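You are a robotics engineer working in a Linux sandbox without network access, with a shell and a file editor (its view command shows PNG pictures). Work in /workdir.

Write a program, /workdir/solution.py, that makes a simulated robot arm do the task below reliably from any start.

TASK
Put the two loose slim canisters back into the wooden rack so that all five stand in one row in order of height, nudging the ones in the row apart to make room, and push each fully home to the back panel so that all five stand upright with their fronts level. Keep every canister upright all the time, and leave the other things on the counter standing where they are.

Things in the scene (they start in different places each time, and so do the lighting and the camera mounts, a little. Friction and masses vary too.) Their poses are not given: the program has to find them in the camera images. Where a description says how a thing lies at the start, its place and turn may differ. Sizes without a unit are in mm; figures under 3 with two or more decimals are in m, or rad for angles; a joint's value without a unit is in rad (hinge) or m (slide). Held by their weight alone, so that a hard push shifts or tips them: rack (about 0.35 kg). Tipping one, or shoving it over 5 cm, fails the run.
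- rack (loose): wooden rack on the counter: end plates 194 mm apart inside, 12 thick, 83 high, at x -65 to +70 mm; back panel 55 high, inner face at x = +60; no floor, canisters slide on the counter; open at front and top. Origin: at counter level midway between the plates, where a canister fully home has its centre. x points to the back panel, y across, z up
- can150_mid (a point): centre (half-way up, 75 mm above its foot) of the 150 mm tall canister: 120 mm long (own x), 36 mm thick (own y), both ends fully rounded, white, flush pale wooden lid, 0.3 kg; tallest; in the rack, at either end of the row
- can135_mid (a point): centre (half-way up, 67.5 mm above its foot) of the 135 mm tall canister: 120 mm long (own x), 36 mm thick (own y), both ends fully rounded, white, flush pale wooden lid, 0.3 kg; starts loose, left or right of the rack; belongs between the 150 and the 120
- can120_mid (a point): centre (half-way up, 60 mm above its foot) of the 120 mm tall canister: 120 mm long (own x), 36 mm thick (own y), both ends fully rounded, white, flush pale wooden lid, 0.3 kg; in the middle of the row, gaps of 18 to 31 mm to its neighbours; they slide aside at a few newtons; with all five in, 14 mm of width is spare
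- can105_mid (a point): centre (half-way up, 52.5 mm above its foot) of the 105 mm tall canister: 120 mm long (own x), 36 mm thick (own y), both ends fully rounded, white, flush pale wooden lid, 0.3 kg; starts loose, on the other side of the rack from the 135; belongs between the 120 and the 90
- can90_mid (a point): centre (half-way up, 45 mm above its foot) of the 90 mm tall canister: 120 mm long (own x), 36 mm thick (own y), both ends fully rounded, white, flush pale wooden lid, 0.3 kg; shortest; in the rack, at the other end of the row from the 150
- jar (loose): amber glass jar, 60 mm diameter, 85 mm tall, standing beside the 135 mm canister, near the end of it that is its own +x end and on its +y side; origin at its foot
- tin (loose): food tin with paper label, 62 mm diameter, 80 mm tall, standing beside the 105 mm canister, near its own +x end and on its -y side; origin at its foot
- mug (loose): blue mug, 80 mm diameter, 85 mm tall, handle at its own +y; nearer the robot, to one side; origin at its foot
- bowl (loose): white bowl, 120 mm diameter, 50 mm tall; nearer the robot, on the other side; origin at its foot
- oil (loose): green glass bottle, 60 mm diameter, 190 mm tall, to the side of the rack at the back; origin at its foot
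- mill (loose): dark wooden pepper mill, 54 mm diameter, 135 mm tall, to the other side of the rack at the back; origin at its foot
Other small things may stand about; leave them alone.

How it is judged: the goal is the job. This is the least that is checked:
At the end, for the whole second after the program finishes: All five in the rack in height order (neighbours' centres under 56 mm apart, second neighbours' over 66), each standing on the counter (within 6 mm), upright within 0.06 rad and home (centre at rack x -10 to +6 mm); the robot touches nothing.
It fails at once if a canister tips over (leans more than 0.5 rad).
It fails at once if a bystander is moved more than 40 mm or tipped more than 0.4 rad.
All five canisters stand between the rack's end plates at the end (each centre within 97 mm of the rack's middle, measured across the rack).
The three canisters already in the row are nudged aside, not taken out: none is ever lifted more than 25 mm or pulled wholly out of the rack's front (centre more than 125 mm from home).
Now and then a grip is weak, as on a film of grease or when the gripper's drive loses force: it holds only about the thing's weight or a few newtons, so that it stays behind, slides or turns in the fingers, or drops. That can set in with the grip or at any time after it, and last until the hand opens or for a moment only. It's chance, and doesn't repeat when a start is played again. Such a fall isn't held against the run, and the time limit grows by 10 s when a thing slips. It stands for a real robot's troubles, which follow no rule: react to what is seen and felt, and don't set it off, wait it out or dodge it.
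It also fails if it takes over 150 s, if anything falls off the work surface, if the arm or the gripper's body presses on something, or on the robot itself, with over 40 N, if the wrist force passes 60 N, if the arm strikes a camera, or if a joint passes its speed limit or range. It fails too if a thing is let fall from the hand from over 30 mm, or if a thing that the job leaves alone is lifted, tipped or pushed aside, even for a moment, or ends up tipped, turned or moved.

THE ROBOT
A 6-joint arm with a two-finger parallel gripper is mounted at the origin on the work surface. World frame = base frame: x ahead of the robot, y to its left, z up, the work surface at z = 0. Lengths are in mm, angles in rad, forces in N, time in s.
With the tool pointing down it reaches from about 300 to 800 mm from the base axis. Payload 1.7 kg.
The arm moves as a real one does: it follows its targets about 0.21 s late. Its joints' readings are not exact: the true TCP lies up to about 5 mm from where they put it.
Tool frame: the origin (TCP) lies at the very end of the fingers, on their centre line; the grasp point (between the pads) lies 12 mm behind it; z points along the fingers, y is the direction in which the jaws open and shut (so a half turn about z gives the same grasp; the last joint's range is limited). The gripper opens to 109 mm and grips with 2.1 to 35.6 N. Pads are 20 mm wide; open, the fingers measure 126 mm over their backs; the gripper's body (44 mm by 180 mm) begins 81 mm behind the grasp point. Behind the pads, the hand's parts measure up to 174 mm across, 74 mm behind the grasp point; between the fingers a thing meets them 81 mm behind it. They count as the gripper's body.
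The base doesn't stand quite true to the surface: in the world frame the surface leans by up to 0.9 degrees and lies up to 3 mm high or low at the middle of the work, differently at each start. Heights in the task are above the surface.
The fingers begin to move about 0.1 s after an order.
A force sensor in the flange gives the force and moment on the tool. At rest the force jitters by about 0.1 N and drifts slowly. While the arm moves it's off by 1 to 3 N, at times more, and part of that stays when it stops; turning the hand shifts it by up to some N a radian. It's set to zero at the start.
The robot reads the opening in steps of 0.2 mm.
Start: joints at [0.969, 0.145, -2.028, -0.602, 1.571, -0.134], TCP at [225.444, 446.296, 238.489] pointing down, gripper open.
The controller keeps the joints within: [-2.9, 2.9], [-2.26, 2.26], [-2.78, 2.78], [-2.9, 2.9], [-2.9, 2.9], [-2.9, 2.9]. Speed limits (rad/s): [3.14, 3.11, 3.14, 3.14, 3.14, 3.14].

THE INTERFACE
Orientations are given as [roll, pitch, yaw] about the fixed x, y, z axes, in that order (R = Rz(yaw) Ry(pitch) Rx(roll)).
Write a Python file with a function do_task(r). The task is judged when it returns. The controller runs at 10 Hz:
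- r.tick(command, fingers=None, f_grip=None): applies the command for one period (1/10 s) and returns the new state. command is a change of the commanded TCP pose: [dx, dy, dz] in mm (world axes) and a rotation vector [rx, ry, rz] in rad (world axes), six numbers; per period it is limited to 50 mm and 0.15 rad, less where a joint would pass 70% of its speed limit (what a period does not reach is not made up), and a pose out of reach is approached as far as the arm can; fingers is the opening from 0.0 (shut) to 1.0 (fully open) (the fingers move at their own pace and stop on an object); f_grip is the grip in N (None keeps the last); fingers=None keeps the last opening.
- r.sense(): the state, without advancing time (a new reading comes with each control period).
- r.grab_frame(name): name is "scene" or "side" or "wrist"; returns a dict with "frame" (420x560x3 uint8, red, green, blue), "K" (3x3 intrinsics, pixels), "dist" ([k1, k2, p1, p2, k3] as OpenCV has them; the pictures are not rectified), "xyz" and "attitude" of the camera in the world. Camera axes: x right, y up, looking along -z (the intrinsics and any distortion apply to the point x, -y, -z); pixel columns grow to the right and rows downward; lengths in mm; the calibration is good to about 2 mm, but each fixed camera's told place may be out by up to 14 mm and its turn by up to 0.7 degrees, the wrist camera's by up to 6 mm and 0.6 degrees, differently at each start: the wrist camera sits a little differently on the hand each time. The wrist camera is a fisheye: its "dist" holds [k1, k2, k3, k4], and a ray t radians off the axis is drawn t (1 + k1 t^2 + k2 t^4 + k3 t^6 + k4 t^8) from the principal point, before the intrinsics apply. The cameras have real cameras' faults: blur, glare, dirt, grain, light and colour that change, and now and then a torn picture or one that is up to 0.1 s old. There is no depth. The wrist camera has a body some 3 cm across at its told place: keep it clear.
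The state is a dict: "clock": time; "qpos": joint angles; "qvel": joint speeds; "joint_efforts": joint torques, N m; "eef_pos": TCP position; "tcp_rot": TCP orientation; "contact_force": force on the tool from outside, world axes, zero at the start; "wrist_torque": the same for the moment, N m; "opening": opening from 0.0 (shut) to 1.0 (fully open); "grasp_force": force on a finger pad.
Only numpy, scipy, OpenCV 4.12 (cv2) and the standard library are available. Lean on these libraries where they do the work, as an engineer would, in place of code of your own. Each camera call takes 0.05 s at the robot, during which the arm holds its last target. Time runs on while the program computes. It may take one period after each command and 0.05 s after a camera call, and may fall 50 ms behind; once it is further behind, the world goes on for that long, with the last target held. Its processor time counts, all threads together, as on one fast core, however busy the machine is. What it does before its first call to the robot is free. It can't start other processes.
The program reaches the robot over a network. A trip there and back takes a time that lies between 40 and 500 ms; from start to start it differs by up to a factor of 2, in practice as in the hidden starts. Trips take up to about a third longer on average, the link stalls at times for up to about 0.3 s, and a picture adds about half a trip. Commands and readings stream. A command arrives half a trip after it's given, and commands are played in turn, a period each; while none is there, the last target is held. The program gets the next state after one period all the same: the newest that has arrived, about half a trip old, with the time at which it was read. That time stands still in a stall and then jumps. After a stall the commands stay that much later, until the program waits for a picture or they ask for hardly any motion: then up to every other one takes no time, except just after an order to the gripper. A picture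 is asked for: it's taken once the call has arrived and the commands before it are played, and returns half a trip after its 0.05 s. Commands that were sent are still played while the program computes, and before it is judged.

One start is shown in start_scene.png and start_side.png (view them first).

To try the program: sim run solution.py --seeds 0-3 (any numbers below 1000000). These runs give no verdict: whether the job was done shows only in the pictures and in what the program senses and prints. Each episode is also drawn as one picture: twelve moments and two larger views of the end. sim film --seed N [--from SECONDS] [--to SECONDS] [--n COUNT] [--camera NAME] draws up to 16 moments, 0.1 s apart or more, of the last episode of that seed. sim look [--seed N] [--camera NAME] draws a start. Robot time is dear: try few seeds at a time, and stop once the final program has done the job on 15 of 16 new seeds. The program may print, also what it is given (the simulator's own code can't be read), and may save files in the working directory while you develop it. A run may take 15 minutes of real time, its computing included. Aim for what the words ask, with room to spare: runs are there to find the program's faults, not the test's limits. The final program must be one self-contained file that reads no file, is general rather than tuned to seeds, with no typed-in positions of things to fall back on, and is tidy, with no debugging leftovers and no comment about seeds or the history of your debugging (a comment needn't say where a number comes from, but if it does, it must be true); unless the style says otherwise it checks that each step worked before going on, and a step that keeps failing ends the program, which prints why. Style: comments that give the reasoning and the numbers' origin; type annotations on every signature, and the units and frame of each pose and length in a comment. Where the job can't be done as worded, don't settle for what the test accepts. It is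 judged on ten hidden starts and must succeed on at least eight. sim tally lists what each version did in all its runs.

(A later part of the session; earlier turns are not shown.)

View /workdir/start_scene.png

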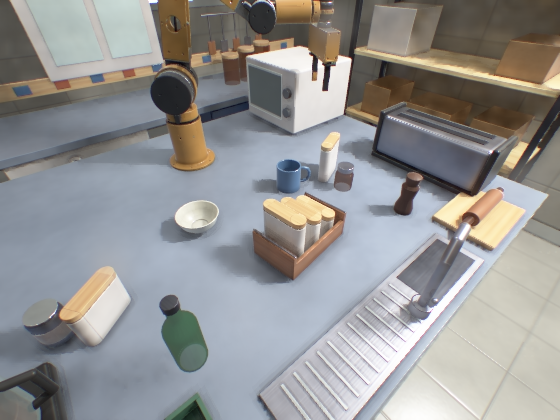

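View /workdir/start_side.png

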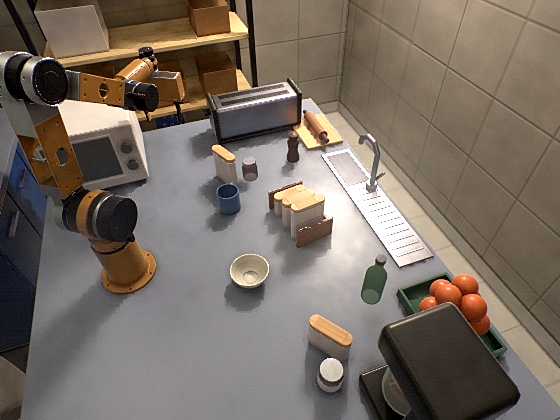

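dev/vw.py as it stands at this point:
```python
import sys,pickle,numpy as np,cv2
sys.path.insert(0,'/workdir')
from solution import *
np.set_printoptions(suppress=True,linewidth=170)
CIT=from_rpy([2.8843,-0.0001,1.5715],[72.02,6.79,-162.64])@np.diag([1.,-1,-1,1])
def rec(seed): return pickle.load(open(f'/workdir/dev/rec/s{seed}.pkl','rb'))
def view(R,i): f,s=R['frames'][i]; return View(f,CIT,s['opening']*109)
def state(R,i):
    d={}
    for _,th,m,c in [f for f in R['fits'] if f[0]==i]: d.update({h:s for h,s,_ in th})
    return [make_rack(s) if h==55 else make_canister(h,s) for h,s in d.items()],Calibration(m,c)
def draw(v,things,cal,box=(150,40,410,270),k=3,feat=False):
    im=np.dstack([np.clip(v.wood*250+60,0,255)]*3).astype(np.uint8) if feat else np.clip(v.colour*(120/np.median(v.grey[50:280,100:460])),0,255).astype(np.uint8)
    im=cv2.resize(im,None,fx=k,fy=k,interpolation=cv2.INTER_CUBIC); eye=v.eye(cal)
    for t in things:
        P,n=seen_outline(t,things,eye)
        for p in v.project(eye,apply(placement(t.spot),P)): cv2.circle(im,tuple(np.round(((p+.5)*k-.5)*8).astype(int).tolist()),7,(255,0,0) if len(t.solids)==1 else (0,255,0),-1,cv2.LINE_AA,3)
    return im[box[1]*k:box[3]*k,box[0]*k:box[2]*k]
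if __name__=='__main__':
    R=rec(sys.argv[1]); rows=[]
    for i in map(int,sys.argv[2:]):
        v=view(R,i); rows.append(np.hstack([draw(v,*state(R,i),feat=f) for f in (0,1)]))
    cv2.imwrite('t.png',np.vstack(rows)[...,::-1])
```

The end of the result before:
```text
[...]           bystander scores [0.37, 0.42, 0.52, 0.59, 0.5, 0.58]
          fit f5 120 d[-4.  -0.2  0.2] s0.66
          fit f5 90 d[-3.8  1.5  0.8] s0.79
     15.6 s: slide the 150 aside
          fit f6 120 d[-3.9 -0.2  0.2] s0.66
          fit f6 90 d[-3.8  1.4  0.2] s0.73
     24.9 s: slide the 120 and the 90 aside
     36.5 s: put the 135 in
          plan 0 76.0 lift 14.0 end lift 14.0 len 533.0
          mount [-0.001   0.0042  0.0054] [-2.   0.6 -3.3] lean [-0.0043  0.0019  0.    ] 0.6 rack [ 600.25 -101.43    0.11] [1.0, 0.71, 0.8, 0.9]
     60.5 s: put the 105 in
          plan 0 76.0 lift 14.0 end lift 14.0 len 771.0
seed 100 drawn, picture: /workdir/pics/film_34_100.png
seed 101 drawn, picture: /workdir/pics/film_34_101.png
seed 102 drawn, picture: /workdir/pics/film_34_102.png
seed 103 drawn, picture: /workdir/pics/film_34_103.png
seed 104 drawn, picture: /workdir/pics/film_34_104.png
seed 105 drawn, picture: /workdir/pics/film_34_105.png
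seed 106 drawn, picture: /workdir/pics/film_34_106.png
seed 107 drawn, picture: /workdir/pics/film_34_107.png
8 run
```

```bash
cd /workdir; sim film --seed 107 --from 66 --to 71 --n 6 --camera side; cd dev; ls rec; cat > tq.py <<'E'
from vw import *
R=rec(107); poses,behind,z,tops=R['plans'][-1]
print(poses[::12].round(2))
im=cv2.resize(np.dstack([tops]*3).astype(np.uint8),None,fx=3,fy=3,interpolation=0)
px=lambda p:(((p[:2]-GRID[0,0])/CELL*3)[::-1]).astype(int).tolist()
for p in poses[::8]:
    c=p[[0,1,3]]; cv2.line(im,px(spot_in(c,-60)),px(spot_in(c,60)),(0,255,0)); cv2.line(im,px(spot_in(c,0,-90)),px(spot_in(c,0,90)),(0,0,255))
cv2.imwrite('t.png',im[::-1,::-1]); print([s['eef_pos'].round() for c,k,s in R['ticks'][-6:]])
E
python3 tq.py
```

```text
picture: /workdir/pics/part_2_107.png
s100.pkl
s101.pkl
s102.pkl
s103.pkl
s104.pkl
s105.pkl
s106.pkl
s107.pkl
s11.pkl
s16.pkl
s21.pkl
s26.pkl
s3.pkl
s31.pkl
s33.pkl
[[ 456.02 -499.92   90.     -0.35]
 [ 488.64 -479.8    90.     -0.04]
 [ 520.46 -456.85   90.      0.27]
 [ 544.32 -431.79   90.      0.52]
 [ 556.06 -403.5    90.      0.67]
 [ 552.29 -371.03   90.      0.69]
 [ 535.84 -334.52   90.      0.61]
 [ 512.53 -294.69   90.      0.47]
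 [ 488.22 -252.25   90.      0.33]
 [ 468.5  -207.98   90.      0.24]
 [ 455.05 -163.68   90.      0.2 ]
 [ 446.77 -121.87   90.      0.19]
 [ 442.52  -85.07   90.      0.19]
 [ 441.14  -55.76   90.      0.19]
 [ 441.78  -34.18   90.      0.18]
 [ 443.86  -18.32   90.      0.16]
 [ 446.85   -6.03   90.      0.13]
 [ 455.67    1.96   90.      0.11]
 [ 481.99    4.84   90.      0.11]
 [ 508.32    7.71   90.      0.11]]
[array([ 464., -496.,   95.]), array([ 467., -494.,   96.]), array([ 473., -490.,   95.]), array([ 477., -487.,   95.]), array([ 482., -484.,   95.]), array([ 486., -482.,   95.])]
```

```bash
cd /workdir && cat solution.py | sed -n 1,700p
```

```bash
cd /workdir && cat solution.py | sed -n 700,1400p
```

View /workdir/dev/t.png

View /workdir/pics/part_2_107.png

```text
"""Put two loose canisters back into the rack, in order of height, and push the row home.

Plan
 1. Survey the counter with the wrist camera. The known outlines of the lids, the rack and the
    robot's own fingers give the things' poses, the camera's true mount and the counter's lean.
 2. Make room. A canister pushed sideways near its top would tip, so the tallest and the middle
    one are held by the top and slid; the middle one shoves the shortest along, face to face.
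 3. Carry each loose canister just above the counter, around the bystanders, so that a slip only
    sets it down. Stand it in the mouth of its gap and push it home with the shut fingers.
 4. Look, and push again whatever is not level.

Frames and units (mm, rad, N, s throughout)
 world    the robot's base frame.
 counter  the world frame tilted and raised so that the counter is z = 0. All planning is here.
 rack     x towards the back panel, y across, origin where a middle canister is home.
 tool     origin at the fingertips (TCP), z along the fingers, x towards the wrist camera.
 A "spot" is [x, y, yaw] of a thing and a "pose" is [x, y, z, yaw] of the TCP with the fingers
 pointing down at the counter, both in the counter frame unless a comment says otherwise.
"""
from __future__ import annotations

from collections import Counter, deque
from dataclasses import dataclass, field
from functools import partial
from itertools import product
from typing import Any, Callable, Iterable, Sequence

import cv2
import numpy as np
from scipy.interpolate import CubicSpline
from scipy.optimize import approx_fprime, differential_evolution
from scipy.spatial.transform import Rotation

Array = np.ndarray
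cv2.setNumThreads(1)  # the time of all threads is charged, so more threads gain nothing

# Sizes from the task description, mm.
HEIGHTS = (150, 135, 120, 105, 90)  # the canisters go by their heights, in the row's order
IN_ROW, LOOSE = (150, 120, 90), (135, 105)
HALF_LENGTH, RADIUS = 60.0, 18.0  # of a canister
HALF_FLAT = HALF_LENGTH - RADIUS  # of its flat sides
RACK_HALF_WIDTH = 97.0  # inside
MAX_OPENING = 109.0
FINGER_HALF_WIDTH, FINGER_THICKNESS = 10.0, 8.5  # along tool x; along tool y, at the pad
HAND_ABOVE_TCP = 86.0  # the widest parts begin 74 behind the grasp point, itself 12 behind the TCP
# Sizes measured in wrist pictures, mm.
LID_THICKNESS = 12.0
FINGER_KNEE = 14.0  # 30 above its tip a finger bends out, until its back is this far from the pad


class StepFailed(Exception):
    """A step did not work; the message says why."""


# ------------------------------------------------------------------------------------ geometry

def transform(rotvec: Sequence[float], shift: Sequence[float]) -> Array:
    """4x4 matrix of a rotation vector (rad) followed by a shift (mm)."""
    matrix = np.eye(4)
    matrix[:3, :3] = cv2.Rodrigues(np.array(rotvec, float))[0]
    matrix[:3, 3] = shift
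    return matrix


def from_rpy(rpy: Sequence[float], shift: Sequence[float]) -> Array:
    """4x4 matrix of the interface's roll, pitch, yaw (rad) and position (mm)."""
    return transform(Rotation.from_euler("xyz", rpy).as_rotvec(), shift)


def apply(matrix: Array, points: Array) -> Array:
    """Points (..., 3) carried by a 4x4 matrix."""
    return points @ matrix[:3, :3].T + matrix[:3, 3]


def turn(vectors: Array, angle: float | Array) -> Array:
    """Plane vectors (..., 2) turned by an angle (rad)."""
    cos, sin, x, y = np.cos(angle), np.sin(angle), vectors[..., 0], vectors[..., 1]
    return np.stack([cos * x - sin * y, sin * x + cos * y], -1)


def spot_in(frame: Array, x: float, y: float = 0.0) -> Array:
    """The spot that lies at (x, y) mm in the axes of the spot `frame`, with the same yaw."""
    return np.append(frame[:2] + turn(np.array([x, y], float), frame[2]), frame[2])


def nearest_yaw(yaw: float, reference: float) -> float:
    """Of the yaws a half turn apart, which a canister cannot tell apart, the nearest one (rad)."""
    return reference + (yaw - reference + np.pi / 2) % np.pi - np.pi / 2


def relative(spot: Array, frame: Array) -> Array:
    """A canister's spot in the axes of the spot `frame`."""
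    return np.append(turn(spot[:2] - frame[:2], -frame[2]), nearest_yaw(spot[2] - frame[2], 0.0))


def box_distance(points: Array, half_x: float, half_y: float) -> Array:
    """Distance (mm) of plane points (..., 2) from a rectangle centred on their frame's origin."""
    return np.hypot(np.maximum(abs(points[..., 0]) - half_x, 0),
                    np.maximum(abs(points[..., 1]) - half_y, 0))


def straight_edge(start: Sequence[float], end: Sequence[float], count: int,
                  *tail: float) -> Array:
    """`count` rows of a point between start and end, each followed by the values `tail`."""
    return np.hstack([np.linspace(start, end, count), np.tile(tail, (count, 1))])


@dataclass
class Thing:
    """A canister or the rack. Its shape is given in its own frame, in mm."""
    outline: Array  # rows of x, y, outward normal x, y, and lowest and highest z of the wood there
    solids: list[tuple[float, ...]]  # upright rounded boxes: x, y, half x, half y, radius, top
    spot: Array
    support: float = 0.0  # share of its visible outline that the last fit found in the pictures

    @property
    def is_canister(self) -> bool:
        return len(self.solids) == 1


def make_canister(height: float, spot: Array) -> Thing:
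    """A canister, whose visible outline is that of its lid."""
    angles = np.linspace(-1.4, 1.4, 13)
    normals = np.stack([np.cos(angles), np.sin(angles)], 1)
    half = np.vstack([np.hstack([normals * RADIUS + [HALF_FLAT, 0], normals]),
                      straight_edge((HALF_FLAT, RADIUS), (-HALF_FLAT, RADIUS), 17, 0, 1)])
    outline = np.vstack([half, -half])
    outline = np.hstack([outline, np.tile([height - LID_THICKNESS, height], (len(outline), 1))])
    return Thing(outline, [(0, 0, HALF_FLAT, 0, RADIUS, height)], spot)


def make_rack(spot: Array) -> Thing:
    """The rack, by its outer edges. The plates' tops are rounded, so these appear some 4 mm lower."""
    edges = [straight_edge((70, -90), (70, 90), 30, 1, 0, 0, 55)]
    solids = [(65, 0, 5, RACK_HALF_WIDTH, 0, 55)]
    for side in (-1, 1):
        edges += [straight_edge((-60, side * 109), (65, side * 109), 22, 0, side, 0, 79),
                  straight_edge((-65, side * 101), (-65, side * 105), 3, -1, 0, 0, 82)]
        solids.append((2.5, side * 103, 67.5, 6, 0, 83))
    return Thing(np.vstack(edges), solids, spot)


# -------------------------------------------------------------------------------------- vision

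COUNTER_PIVOT = np.array([550.0, 0.0, 0.0])  # world, mm: mid-reach, about which the lean is taken
CELL = 3.0  # mm, of the search maps; they cover the arm's reach ahead of its base
GRID = np.stack(np.meshgrid(np.arange(220, 820, CELL), np.arange(-600, 600, CELL),
                            indexing="ij"), -1)  # counter x, y of every cell
KERNEL_OFFSETS = np.stack(np.mgrid[-24:25, -24:25], -1) * CELL  # covers a lid or the bowl
ANY_YAW = np.arange(-np.pi / 2, np.pi / 2, np.pi / 24)  # half a step moves a lid's end 4 mm
IN_REACH = abs(np.linalg.norm(GRID, axis=-1) - 570) < 280


@dataclass
class Calibration:
    """What the robot is told only roughly, and finds out from its pictures."""
    mount: Array = field(default_factory=lambda: np.eye(4))  # true camera in the told camera frame
    counter: Array = field(default_factory=lambda: np.eye(4))  # counter frame in the world


class View:
    """One wrist picture, with the features that the searches use."""

    def __init__(self, frame: dict[str, Any], camera_in_tool: Array, opening: float) -> None:
        """camera_in_tool: the told mount (4x4); opening: of the fingers, mm."""
        self.intrinsics = np.array(frame["K"], float)
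        self.distortion = np.array(frame["dist"], float)[:4]
        self.camera = self.camera_in_world(frame)
        self.camera_in_tool = camera_in_tool
        self.opening = opening
        self.colour = cv2.GaussianBlur(frame["frame"].astype(np.float32), (0, 0), 0.8)
        self.grey = self.colour.mean(2)
        # Dividing by the light near by takes out exposure and vignetting.
        coarse = cv2.resize(self.grey, None, fx=0.1, fy=0.1, interpolation=cv2.INTER_AREA)
        self.light = cv2.resize(cv2.GaussianBlur(coarse, (0, 0), 3), self.grey.shape[::-1]) + 8
        # Red minus blue sets wood off from white, grey and blue alike, and glare adds none.
        # Mostly green in place of red favours the lids over the rack, even if red is burnt out.
        red, green, blue = np.moveaxis(self.colour, 2, 0) / self.light
        self.wood = red - blue
        self.pale_wood = 1.5 * (0.85 * green + 0.15 * red - blue)
        self.darkness = -self.grey / self.light

    @staticmethod
    def camera_in_world(frame: dict[str, Any]) -> Array:
        """The told camera pose (4x4), with OpenCV's axes: y down, looking along z."""
        return from_rpy(frame["attitude"], frame["xyz"]) @ np.diag([1.0, -1.0, -1.0, 1.0])

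    def tint(self) -> Array:
        """Logarithm of the colours over the counter's, which fills most of the picture's middle."""
        logs = np.log(self.colour + 5)
        return logs - np.median(logs[60:260:4, 140:420:4], axis=(0, 1))

    def eye(self, calibration: Calibration) -> Array:
        """The true camera pose (4x4) in the counter frame."""
        return np.linalg.inv(calibration.counter) @ self.camera @ calibration.mount

    def project(self, eye: Array, points: Array) -> Array:
        """Pixels (..., 2) of points (..., 3) given in the same frame as the camera pose `eye`."""
        return self.pixels(apply(np.linalg.inv(eye), points))

    def pixels(self, rays: Array) -> Array:
        """Pixels (..., 2) of points (..., 3) in the camera frame."""
        flat = rays[..., :2] / np.maximum(rays[..., 2:], 1.0)
        if not flat.size:
            return flat
        return cv2.fisheye.distortPoints(flat.reshape(-1, 1, 2), self.intrinsics,
                                         self.distortion).reshape(flat.shape)

    def open_sight(self, calibration: Calibration) -> Array:
        """1 where the picture shows the scene, 0 within 4 pixels of the hand or the dark rim."""
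        eye = self.camera_in_tool @ calibration.mount
        mask = np.zeros(self.grey.shape, np.uint8)
        cv2.circle(mask, tuple(int(c) for c in self.intrinsics[:2, 2]), 275, 1, -1)
        # Tool frame: the body's front edge hides all behind it; the fingers are boxes in steps.
        edge = self.project(eye, np.linspace((22, -130, -86), (22, 130, -86), 15))
        shapes = [np.vstack([edge, edge[::-1] + [0, 400]])]
        for side in (-1, 1):
            for back, z_range in ((FINGER_THICKNESS, (0, -30)), (FINGER_KNEE, (-30, -86))):
                corners = np.array([(x, side * (self.opening / 2 + y), z)
                                    for x in (-11, 11) for y in (0, back) for z in z_range])
                shapes.append(cv2.convexHull(self.project(eye, corners).astype(np.float32)))
        for shape in shapes:
            cv2.fillPoly(mask, [np.round(shape).astype(np.int32).reshape(-1, 2)], 0)
        return cv2.erode(mask, np.ones((9, 9)), borderValue=0).astype(np.float32)


def sample(image: Array, pixels: Array) -> Array:
    """An image's values at pixels (rows, columns, 2); 0 outside it."""
    return cv2.remap(image, pixels.astype(np.float32), None, cv2.INTER_LINEAR)


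class Overhead:
    """Maps that lay several views over one another on a level plane. Whatever lies at that
    plane's height falls on the same cells in all of them; all else is smeared out."""

    def __init__(self, views: Sequence[View], calibration: Calibration) -> None:
        self.views = views
        self.eyes = [view.eye(calibration) for view in views]
        self.sights = [view.open_sight(calibration) for view in views]

    def layers(self, images: Sequence[Array], height: float) -> tuple[Array, Array]:
        """One image per view as a map of the plane at `height` (mm), and each cell's weight."""
        points = np.dstack([GRID, np.full(GRID.shape[:2], height)])[::2, ::2]
        maps, weights = [], []
        for view, eye, sight, image in zip(self.views, self.eyes, self.sights, images):
            # Slanting views are coarser and more often blocked, so they count for less.
            steepness = (eye[2, 3] - height) / np.linalg.norm(points - eye[:3, 3], axis=-1)
            # Projecting every other cell and interpolating is as good, and quicker.
            coarse = np.dstack([view.project(eye, points), steepness ** 2]).astype(np.float32)
            fine = cv2.warpAffine(coarse, 2 * np.eye(2, 3), GRID.shape[1::-1],
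                                  borderMode=cv2.BORDER_REPLICATE)
            maps.append(sample(image, fine[..., :2]))
            weights.append(sample(sight, fine[..., :2]) * fine[..., 2])
        return np.array(maps), np.array(weights)

    def mean(self, images: Sequence[Array], height: float) -> Array:
        """Mean map of one image per view on the plane at `height` (mm)."""
        maps, weights = self.layers(images, height)
        return (maps * weights).sum(0) / (weights.sum(0) + 0.02)

    def least(self, images: Sequence[Array], height: float) -> Array:
        """Per cell of the plane at `height` (mm), the least value in the views that see it well."""
        maps, weights = self.layers(images, height)
        return np.where(weights >= 0.5 * weights.max(0), maps, np.inf).min(0)

    def lid_scores(self, height: float, yaws: Array, rim_weight: float) -> Array:
        """Per yaw and cell, how much woodier a lid at `height` (mm) is than the rim about it.
        A rim weight of 2 scores the straight edge of any larger wooden thing as zero."""
        wood = self.mean([np.clip(view.pale_wood * 2, 0, 1) for view in self.views], height)
        scores = []
        for yaw in yaws:
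            outside = box_distance(turn(KERNEL_OFFSETS, -yaw), HALF_FLAT, 0) - RADIUS
            lid, rim = outside < -1, (outside > 2) & (outside < 10)
            scores.append(cv2.filter2D(wood, -1, lid / lid.sum() - rim_weight * rim / rim.sum()))
        return np.array(scores)

    def rim_scores(self, radius: float, height: float) -> Array:
        """Per cell, the share of a circle (mm) about it along which the pictures have an edge."""
        edges, total = 0.0, 0.02
        for colour, weight in zip(*self.layers([view.colour / view.light[..., None]
                                                for view in self.views], height)):
            dx, dy = (cv2.Sobel(colour, -1, *order, scale=0.125) for order in ((0, 1), (1, 0)))
            xx, yy, xy = (np.einsum("ijk,ijk->ij", a, b) for a, b in ((dx, dx), (dy, dy), (dx, dy)))
            # Doubled angles make an edge count the same whichever side of it is the brighter;
            # the division makes faint and strong edges count alike, but not the grain.
            edges = edges + np.array([xx - yy, 2 * xy]) * weight / (xx + yy + 0.004)
< truncated lines 287-440 >
...(0, edges.shape[1] - 1)] = 1
        edges[cv2.dilate(explained, np.ones((15, 15))) > 0] = 0
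        images.append(cv2.dilate(edges, np.ones((9, 9))))
    strays = (overhead.least(images, 25) > 0.09).astype(np.uint8)
    return cv2.morphologyEx(strays, cv2.MORPH_OPEN, np.ones((6, 6))) > 0


def seen_outline(thing: Thing, others: Iterable[Thing], eye: Array) -> tuple[Array, Array]:
    """Points and anticlockwise directions (n, 3), in the thing's frame, where its wood ends for
    this eye: at the foot of a side that faces it, else at the top. Hidden points are left out."""
    xy, normals = thing.outline[:, :2], thing.outline[:, 2:4]
    on_counter = thing.spot[:2] + turn(xy, thing.spot[2])
    facing = np.sum(turn(normals, thing.spot[2]) * (eye[:2, 3] - on_counter), 1) > 0
    z = np.where(facing, thing.outline[:, 4], thing.outline[:, 5])
    seen = np.ones(len(z), bool)
    for other in others:
        for x, y, half_x, half_y, radius, top in other.solids if other is not thing else []:
            share = np.linspace(0, 1, 12)[:, None] * (top - z) / (eye[2, 3] - z)
            ray = on_counter + share[..., None] * (eye[:2, 3] - on_counter)
            local = turn(ray - other.spot[:2], -other.spot[2]) - [x, y]
            crossed = box_distance(local, half_x, half_y) < radius + 2
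            # A lower canister hides nothing, but against its lid there is no edge to see.
            seen &= ~np.where(z < top, crossed.any(0), crossed[-1] & other.is_canister)
    return np.column_stack([xy, z])[seen], np.column_stack([turn(normals, np.pi / 2), 0 * z])[seen]


def finger_outline(opening: float) -> tuple[Array, Array]:
    """Points and directions (n, 3), tool frame, of the black fingertips' backs and ends, running
    anticlockwise as the camera sees them."""
    edges = []
    for side in (-1, 1):
        back = side * (opening / 2 + FINGER_THICKNESS)
        edges += [straight_edge((FINGER_HALF_WIDTH, back, -3), (FINGER_HALF_WIDTH, back, -25),
                                10, 0, 0, side),
                  straight_edge((FINGER_HALF_WIDTH, back - side * 2, 0),
                                (FINGER_HALF_WIDTH, back - side * 4, 0), 4, 0, -1, 0)]
    return np.vstack(edges)[:, :3], np.vstack(edges)[:, 3:]


@dataclass
class Edges:
    """The edges found along one outline in one picture. For speed, how far the outline misses
    each (pixels, outward) is kept as a linear function of the model's pose in the camera."""
    slopes: Array  # (n, 16), per entry of that 4x4 pose
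    offsets: Array
    weights: Array  # from 0 for no edge to 1 for a clear one
    ends: Array  # +1 or -1 where the outline faces along the model's x, 0 along its sides

    def misses(self, in_camera: Array) -> Array:
        """Per edge, by how many pixels the outline lies outside it at this pose (4x4)."""
        return self.slopes @ in_camera.ravel() + self.offsets


def find_edges(view: View, image: Array, sight: Array, in_camera: Array,
               outline: tuple[Array, Array], reach: float) -> Edges:
    """Search `reach` pixels across an outline for the steepest outward fall of `image`.
    in_camera (4x4) carries the outline's points and directions into the camera frame."""
    points, directions = outline
    rays = apply(in_camera, points)
    pixels = view.pixels(rays)
    keep = sample(sight, pixels[None])[0] > 0.99 if len(points) else np.zeros(0, bool)
    if not keep.any():
        return Edges(np.zeros((0, 16)), np.zeros(0), np.zeros(0), np.zeros(0))
    points, directions, rays, pixels = points[keep], directions[keep], rays[keep], pixels[keep]
    along = view.pixels(apply(in_camera, points + directions)) - pixels
    outward = turn(along, np.pi / 2) / np.linalg.norm(along, axis=1, keepdims=True)

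    steps = np.arange(-reach - 1, reach + 1.1, 0.25)
    across = pixels[:, None] + steps[:, None] * outward[:, None]
    profile = sample(image, across)
    # The fall is taken over 2 pixels, about the width of a blurred edge.
    fall = (profile[:, :-8] - profile[:, 8:]) * sample(sight, across[:, 4:-4])
    steps = steps[4:-4]
    best = np.argmax(fall * (1 - 0.3 * (steps / reach) ** 2), 1)
    # The centroid of the peak's top is steadier in grain than the peak itself.
    peak = fall[np.arange(len(best)), best]
    top = np.maximum(fall - 0.8 * peak[:, None], 0) * (abs(steps - steps[best, None]) <= 1.5) + 1e-9
    weights = np.clip(peak / 0.15 - 0.15, 0, 1) * (abs(steps[best]) < reach - 0.2)

    per_mm = np.einsum("nkp,np->nk", view.pixels(rays[:, None] + np.eye(4, 3)) - pixels[:, None],
                       outward)
    slopes = (per_mm[:, :, None] * np.column_stack([points, np.ones(len(points))])[:, None])
    slopes = slopes.reshape(-1, 16)
    return Edges(slopes, -top @ steps / top.sum(1) - slopes @ in_camera.ravel(), weights,
                 np.sign(directions[:, 1]) * (abs(directions[:, 1]) > 0.7))


def placement(spot: Array) -> Array:
    """A thing's frame (4x4) in the counter frame."""
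    return transform((0, 0, spot[2]), (spot[0], spot[1], 0))


def without_lids(sight: Array, view: View, eye: Array, scene: Iterable[Thing]) -> Array:
    """A view's `sight` less the canisters' lids and the 2 pixels of blur about them."""
    sight = sight.copy()
    for canister in (thing for thing in scene if thing.is_canister):
        rims = np.vstack([canister.outline[:, [0, 1, level]] for level in (4, 5)])
        pixels = np.round(view.project(eye, apply(placement(canister.spot), rims)))
        hull = cv2.convexHull(pixels.astype(np.int32))
        cv2.polylines(cv2.fillConvexPoly(sight, hull, 0), [hull], True, 0, 4)
    return sight


def fit(views: Sequence[View], things: Sequence[Thing], scene: Iterable[Thing],
        calibration: Calibration, reaches: Sequence[float], calibrate: bool = False) -> None:
    """Move `things` until their outlines lie on the edges in the views, with one round for each
    search reach (pixels). `scene` is all that may hide them. With `calibrate` the camera's mount
    and the counter's plane are fitted too, and the fingers' outlines count as well."""
    first_spots = np.array([thing.spot for thing in things])
    first_mount, first_counter = calibration.mount, calibration.counter
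    # The unknowns are scaled by how far they may be out (rad, mm), which also makes each a prior.
    lean = 0.005 * (np.ptp(first_spots[:, 1]) > 300)  # it shows only between things far apart
    spreads = [np.tile([20.0, 20.0, 0.3], len(things)),
               np.array([0.7]),  # pixels by which blur widens every wooden outline
               np.array([0.006] * 3 + [4.0] * 3) * calibrate,  # the mount, after the task's limits
               np.array([lean, lean, 4.0]) * calibrate,  # the counter's plane, likewise
               np.tile([0.001] * 3 + [0.4] * 3, len(views)) * calibrate]  # the arm's changing error
    scale, cuts = np.concatenate(spreads), np.cumsum([len(s) for s in spreads])[:-1]

    def adopt(unknowns: Array) -> tuple[Array, float]:
        """Put a guess into the models. Returns per view the pose in the camera (4x4) of each
        thing and lastly of the tool, and the outlines' widening."""
        values = scale.copy()
        values[scale > 0] *= unknowns
        shifts, (widening,), mount, (roll, pitch, rise), wobbles = np.split(values, cuts)
        for thing, spot in zip(things, first_spots + shifts.reshape(-1, 3)):
            thing.spot = spot
        calibration.mount = first_mount @ transform(mount[:3], mount[3:])
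        calibration.counter = (first_counter @ transform((roll, pitch, 0), COUNTER_PIVOT)
                               @ transform((0, 0, 0), [0, 0, rise] - COUNTER_PIVOT))
        eyes = np.array([[view.eye(calibration) @ transform(wobble[:3], wobble[3:]),
                          view.camera_in_tool @ calibration.mount]
                         for view, wobble in zip(views, wobbles.reshape(-1, 6))])
        inverse = np.linalg.inv(eyes)
        placed = inverse[:, :1] @ np.array([placement(thing.spot) for thing in things])
        return np.concatenate([placed, inverse[:, 1:]], 1), widening

    def misses(unknowns: Array) -> Array:
        poses, widening = adopt(unknowns)
        return np.concatenate([edges.misses(poses[i, k]) + widening * (k < len(things))
                               for (i, k), edges in matches.items()])

    unknowns = np.zeros(np.count_nonzero(scale))
    for reach in reaches:
        poses, _ = adopt(unknowns)
        matches = {}
        for i, view in enumerate(views):
            sight, eye = view.open_sight(calibration), view.eye(calibration)
            for k, thing in enumerate(things):
                # A lid's strong edge would draw the faint edge of a plate next to it.
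                images = ((view.pale_wood, sight) if thing.is_canister
                          else (view.wood, without_lids(sight, view, eye, scene)))
                matches[i, k] = find_edges(view, *images, poses[i, k],
                                           seen_outline(thing, scene, eye), reach)
            if calibrate:
                matches[i, len(things)] = find_edges(view, view.darkness, np.ones_like(sight),
                                                     poses[i, -1], finger_outline(view.opening), reach)
        # One linearised step, reweighted so that edges far off the outline lose their say.
        clarity = np.concatenate([edges.weights for edges in matches.values()])
        if not clarity.any():
            break
        errors, jacobian = misses(unknowns), approx_fprime(unknowns, misses, 1e-4)
        step = np.zeros_like(unknowns)
        for tolerance in np.geomspace(reach, 0.7, 5):
            weighted = jacobian.T * clarity / (1 + ((errors + jacobian @ step) / tolerance) ** 2)
            step = -np.linalg.solve(weighted @ jacobian + np.eye(len(step)),
                                    weighted @ errors + unknowns)
        unknowns = unknowns + step
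    poses, widening = adopt(unknowns)
    for k, thing in enumerate(things):
        hits = np.concatenate([
            (matches[i, k].weights > 0.2) & (abs(matches[i, k].misses(poses[i, k]) + widening) < 1.5)
            for i in range(len(views))])
        # Each end counts as much as both sides: a lid that is out lengthwise still fits along those.
        ends = np.concatenate([matches[i, k].ends for i in range(len(views))])
        parts = (-1, 0, 1) if thing.is_canister else (0, 1)  # the plates' fronts are too small
        thing.support = np.mean([hits[ends == part].sum() / max(np.sum(ends == part), 6)
                                 for part in parts])


# ------------------------------------------------------------------------------------ planning

MARGIN = 14.0  # mm kept beside things: 3 for the map, 5 for the arm cutting corners, 6 to spare
# The counter's height is known to about 3 mm, and the arm was seen to dip by up to 6 where a
# joint reverses.
HEADROOM = 14.0  # mm kept above things
CARRY_LIFT = 14.0  # mm kept above the counter
STRAY_TOP = 100  # mm; an unlisted thing's height is not measured, and is taken to be this
LOW_TCP = 76.0  # mm: the lowest TCP that still keeps the hand 12 above the tallest canister
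MOUTH_X = -78.0  # rack x of the TCP at which open fingers are still 7 in front of the row
LANE_X = -142.0  # rack x of a canister's centre at which its nose is a margin clear of the rack
YAW_ARM = 200.0  # mm of travel that a turn of 1 rad counts as

Part = tuple[Array, float, float]  # points (n, 2), the radius about them, and the underside's z


def hand_parts(behind: float, tcp_z: float) -> list[Part]:
    """The half-open fingers and the hand's body, for a TCP `behind` the frame's origin (mm)."""
    return [(np.linspace((-behind, -26), (-behind, 26), 4), 14, tcp_z),
            (np.linspace((-behind, -72), (-behind, 72), 7), 28, tcp_z + HAND_ABOVE_TCP)]


@dataclass
class Grip:
    """How a loose canister is held."""
    yaw: float  # of the hand at the pick, counter frame
    behind: float  # mm from the canister's centre back to the TCP
    tcp_z: float  # mm above the canister's foot

    def parts(self) -> list[Part]:
        """Canister and hand, in the canister's frame."""
        canister = (np.linspace((-HALF_FLAT, 0), (HALF_FLAT, 0), 7), RADIUS, 0.0)
        return [canister, *hand_parts(self.behind, self.tcp_z)]

    def poses(self, spots: Array, lifts: Array | float) -> Array:
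        """The poses that hold the canister at `spots` (..., 3), `lifts` mm above the counter."""
        xy = spots[..., :2] + turn(np.array([-self.behind, 0.0]), spots[..., 2])
        return np.stack(np.broadcast_arrays(xy[..., 0], xy[..., 1], self.tcp_z + lifts,
                                            spots[..., 2]), -1)


class Obstacles:
    """A height map (mm) that tells how high something has to be raised to clear it."""

    def __init__(self, *maps: Array) -> None:
        self.tops = np.max(maps, 0).astype(np.uint8)
        self.swollen: dict[int, Array] = {}  # the map, dilated by discs of so many cells across

    def lift(self, spots: Array, parts: Sequence[Part], margin: float) -> Array:
        """Per spot (..., 3), the rise (mm) that `parts` need over all within `margin` of them."""
        needed = np.zeros(spots.shape[:-1])
        for points, radius, underside in parts:
            size = 2 * round((radius + margin) / CELL) + 1
            if size not in self.swollen:
                self.swollen[size] = cv2.dilate(
                    self.tops, cv2.getStructuringElement(cv2.MORPH_ELLIPSE, (size, size)))
            xy = spots[..., None, :2] + turn(points, spots[..., None, 2])
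            cells = np.round((xy - GRID[0, 0]) / CELL).astype(int).clip(0, np.array(GRID.shape[:2]) - 1)
            top = self.swollen[size][cells[..., 0], cells[..., 1]].max(-1)
            needed = np.maximum(needed, np.where(top > 0, top + (HEADROOM - underside), 0))
        return needed


def path_lengths(path: Array) -> Array:
    """Lengths (mm) of the steps between spots or poses (..., n, 3 or 4), turns included."""
    steps = np.diff(path, axis=-2)
    return np.hypot(np.linalg.norm(steps[..., :-1], axis=-1), steps[..., -1] * YAW_ARM)


def hand_yaws(spot: Array, final_yaw: float) -> list[float]:
    """The hand's yaws (rad) for gripping a canister at a spot, the one nearer `final_yaw` first."""
    near = nearest_yaw(spot[2], final_yaw)
    # The last joint stands at the bearing less the yaw, and is kept 0.3 rad inside its range.
    return [yaw for yaw in (near, near - np.copysign(np.pi, near - final_yaw))
            if abs(np.arctan2(spot[1], spot[0]) - yaw) < 2.6]


def choose_grip(height: int, spot: Array, yaws: Sequence[float], gap: Array, at_pick: Obstacles,
                at_gap: Obstacles) -> Grip:
    """The best grip with room at both ends of the carry; `gap` is the canister's home spot.
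    Best is central, where weight cannot turn it, and deep, so that a slip stays in the fingers.
```

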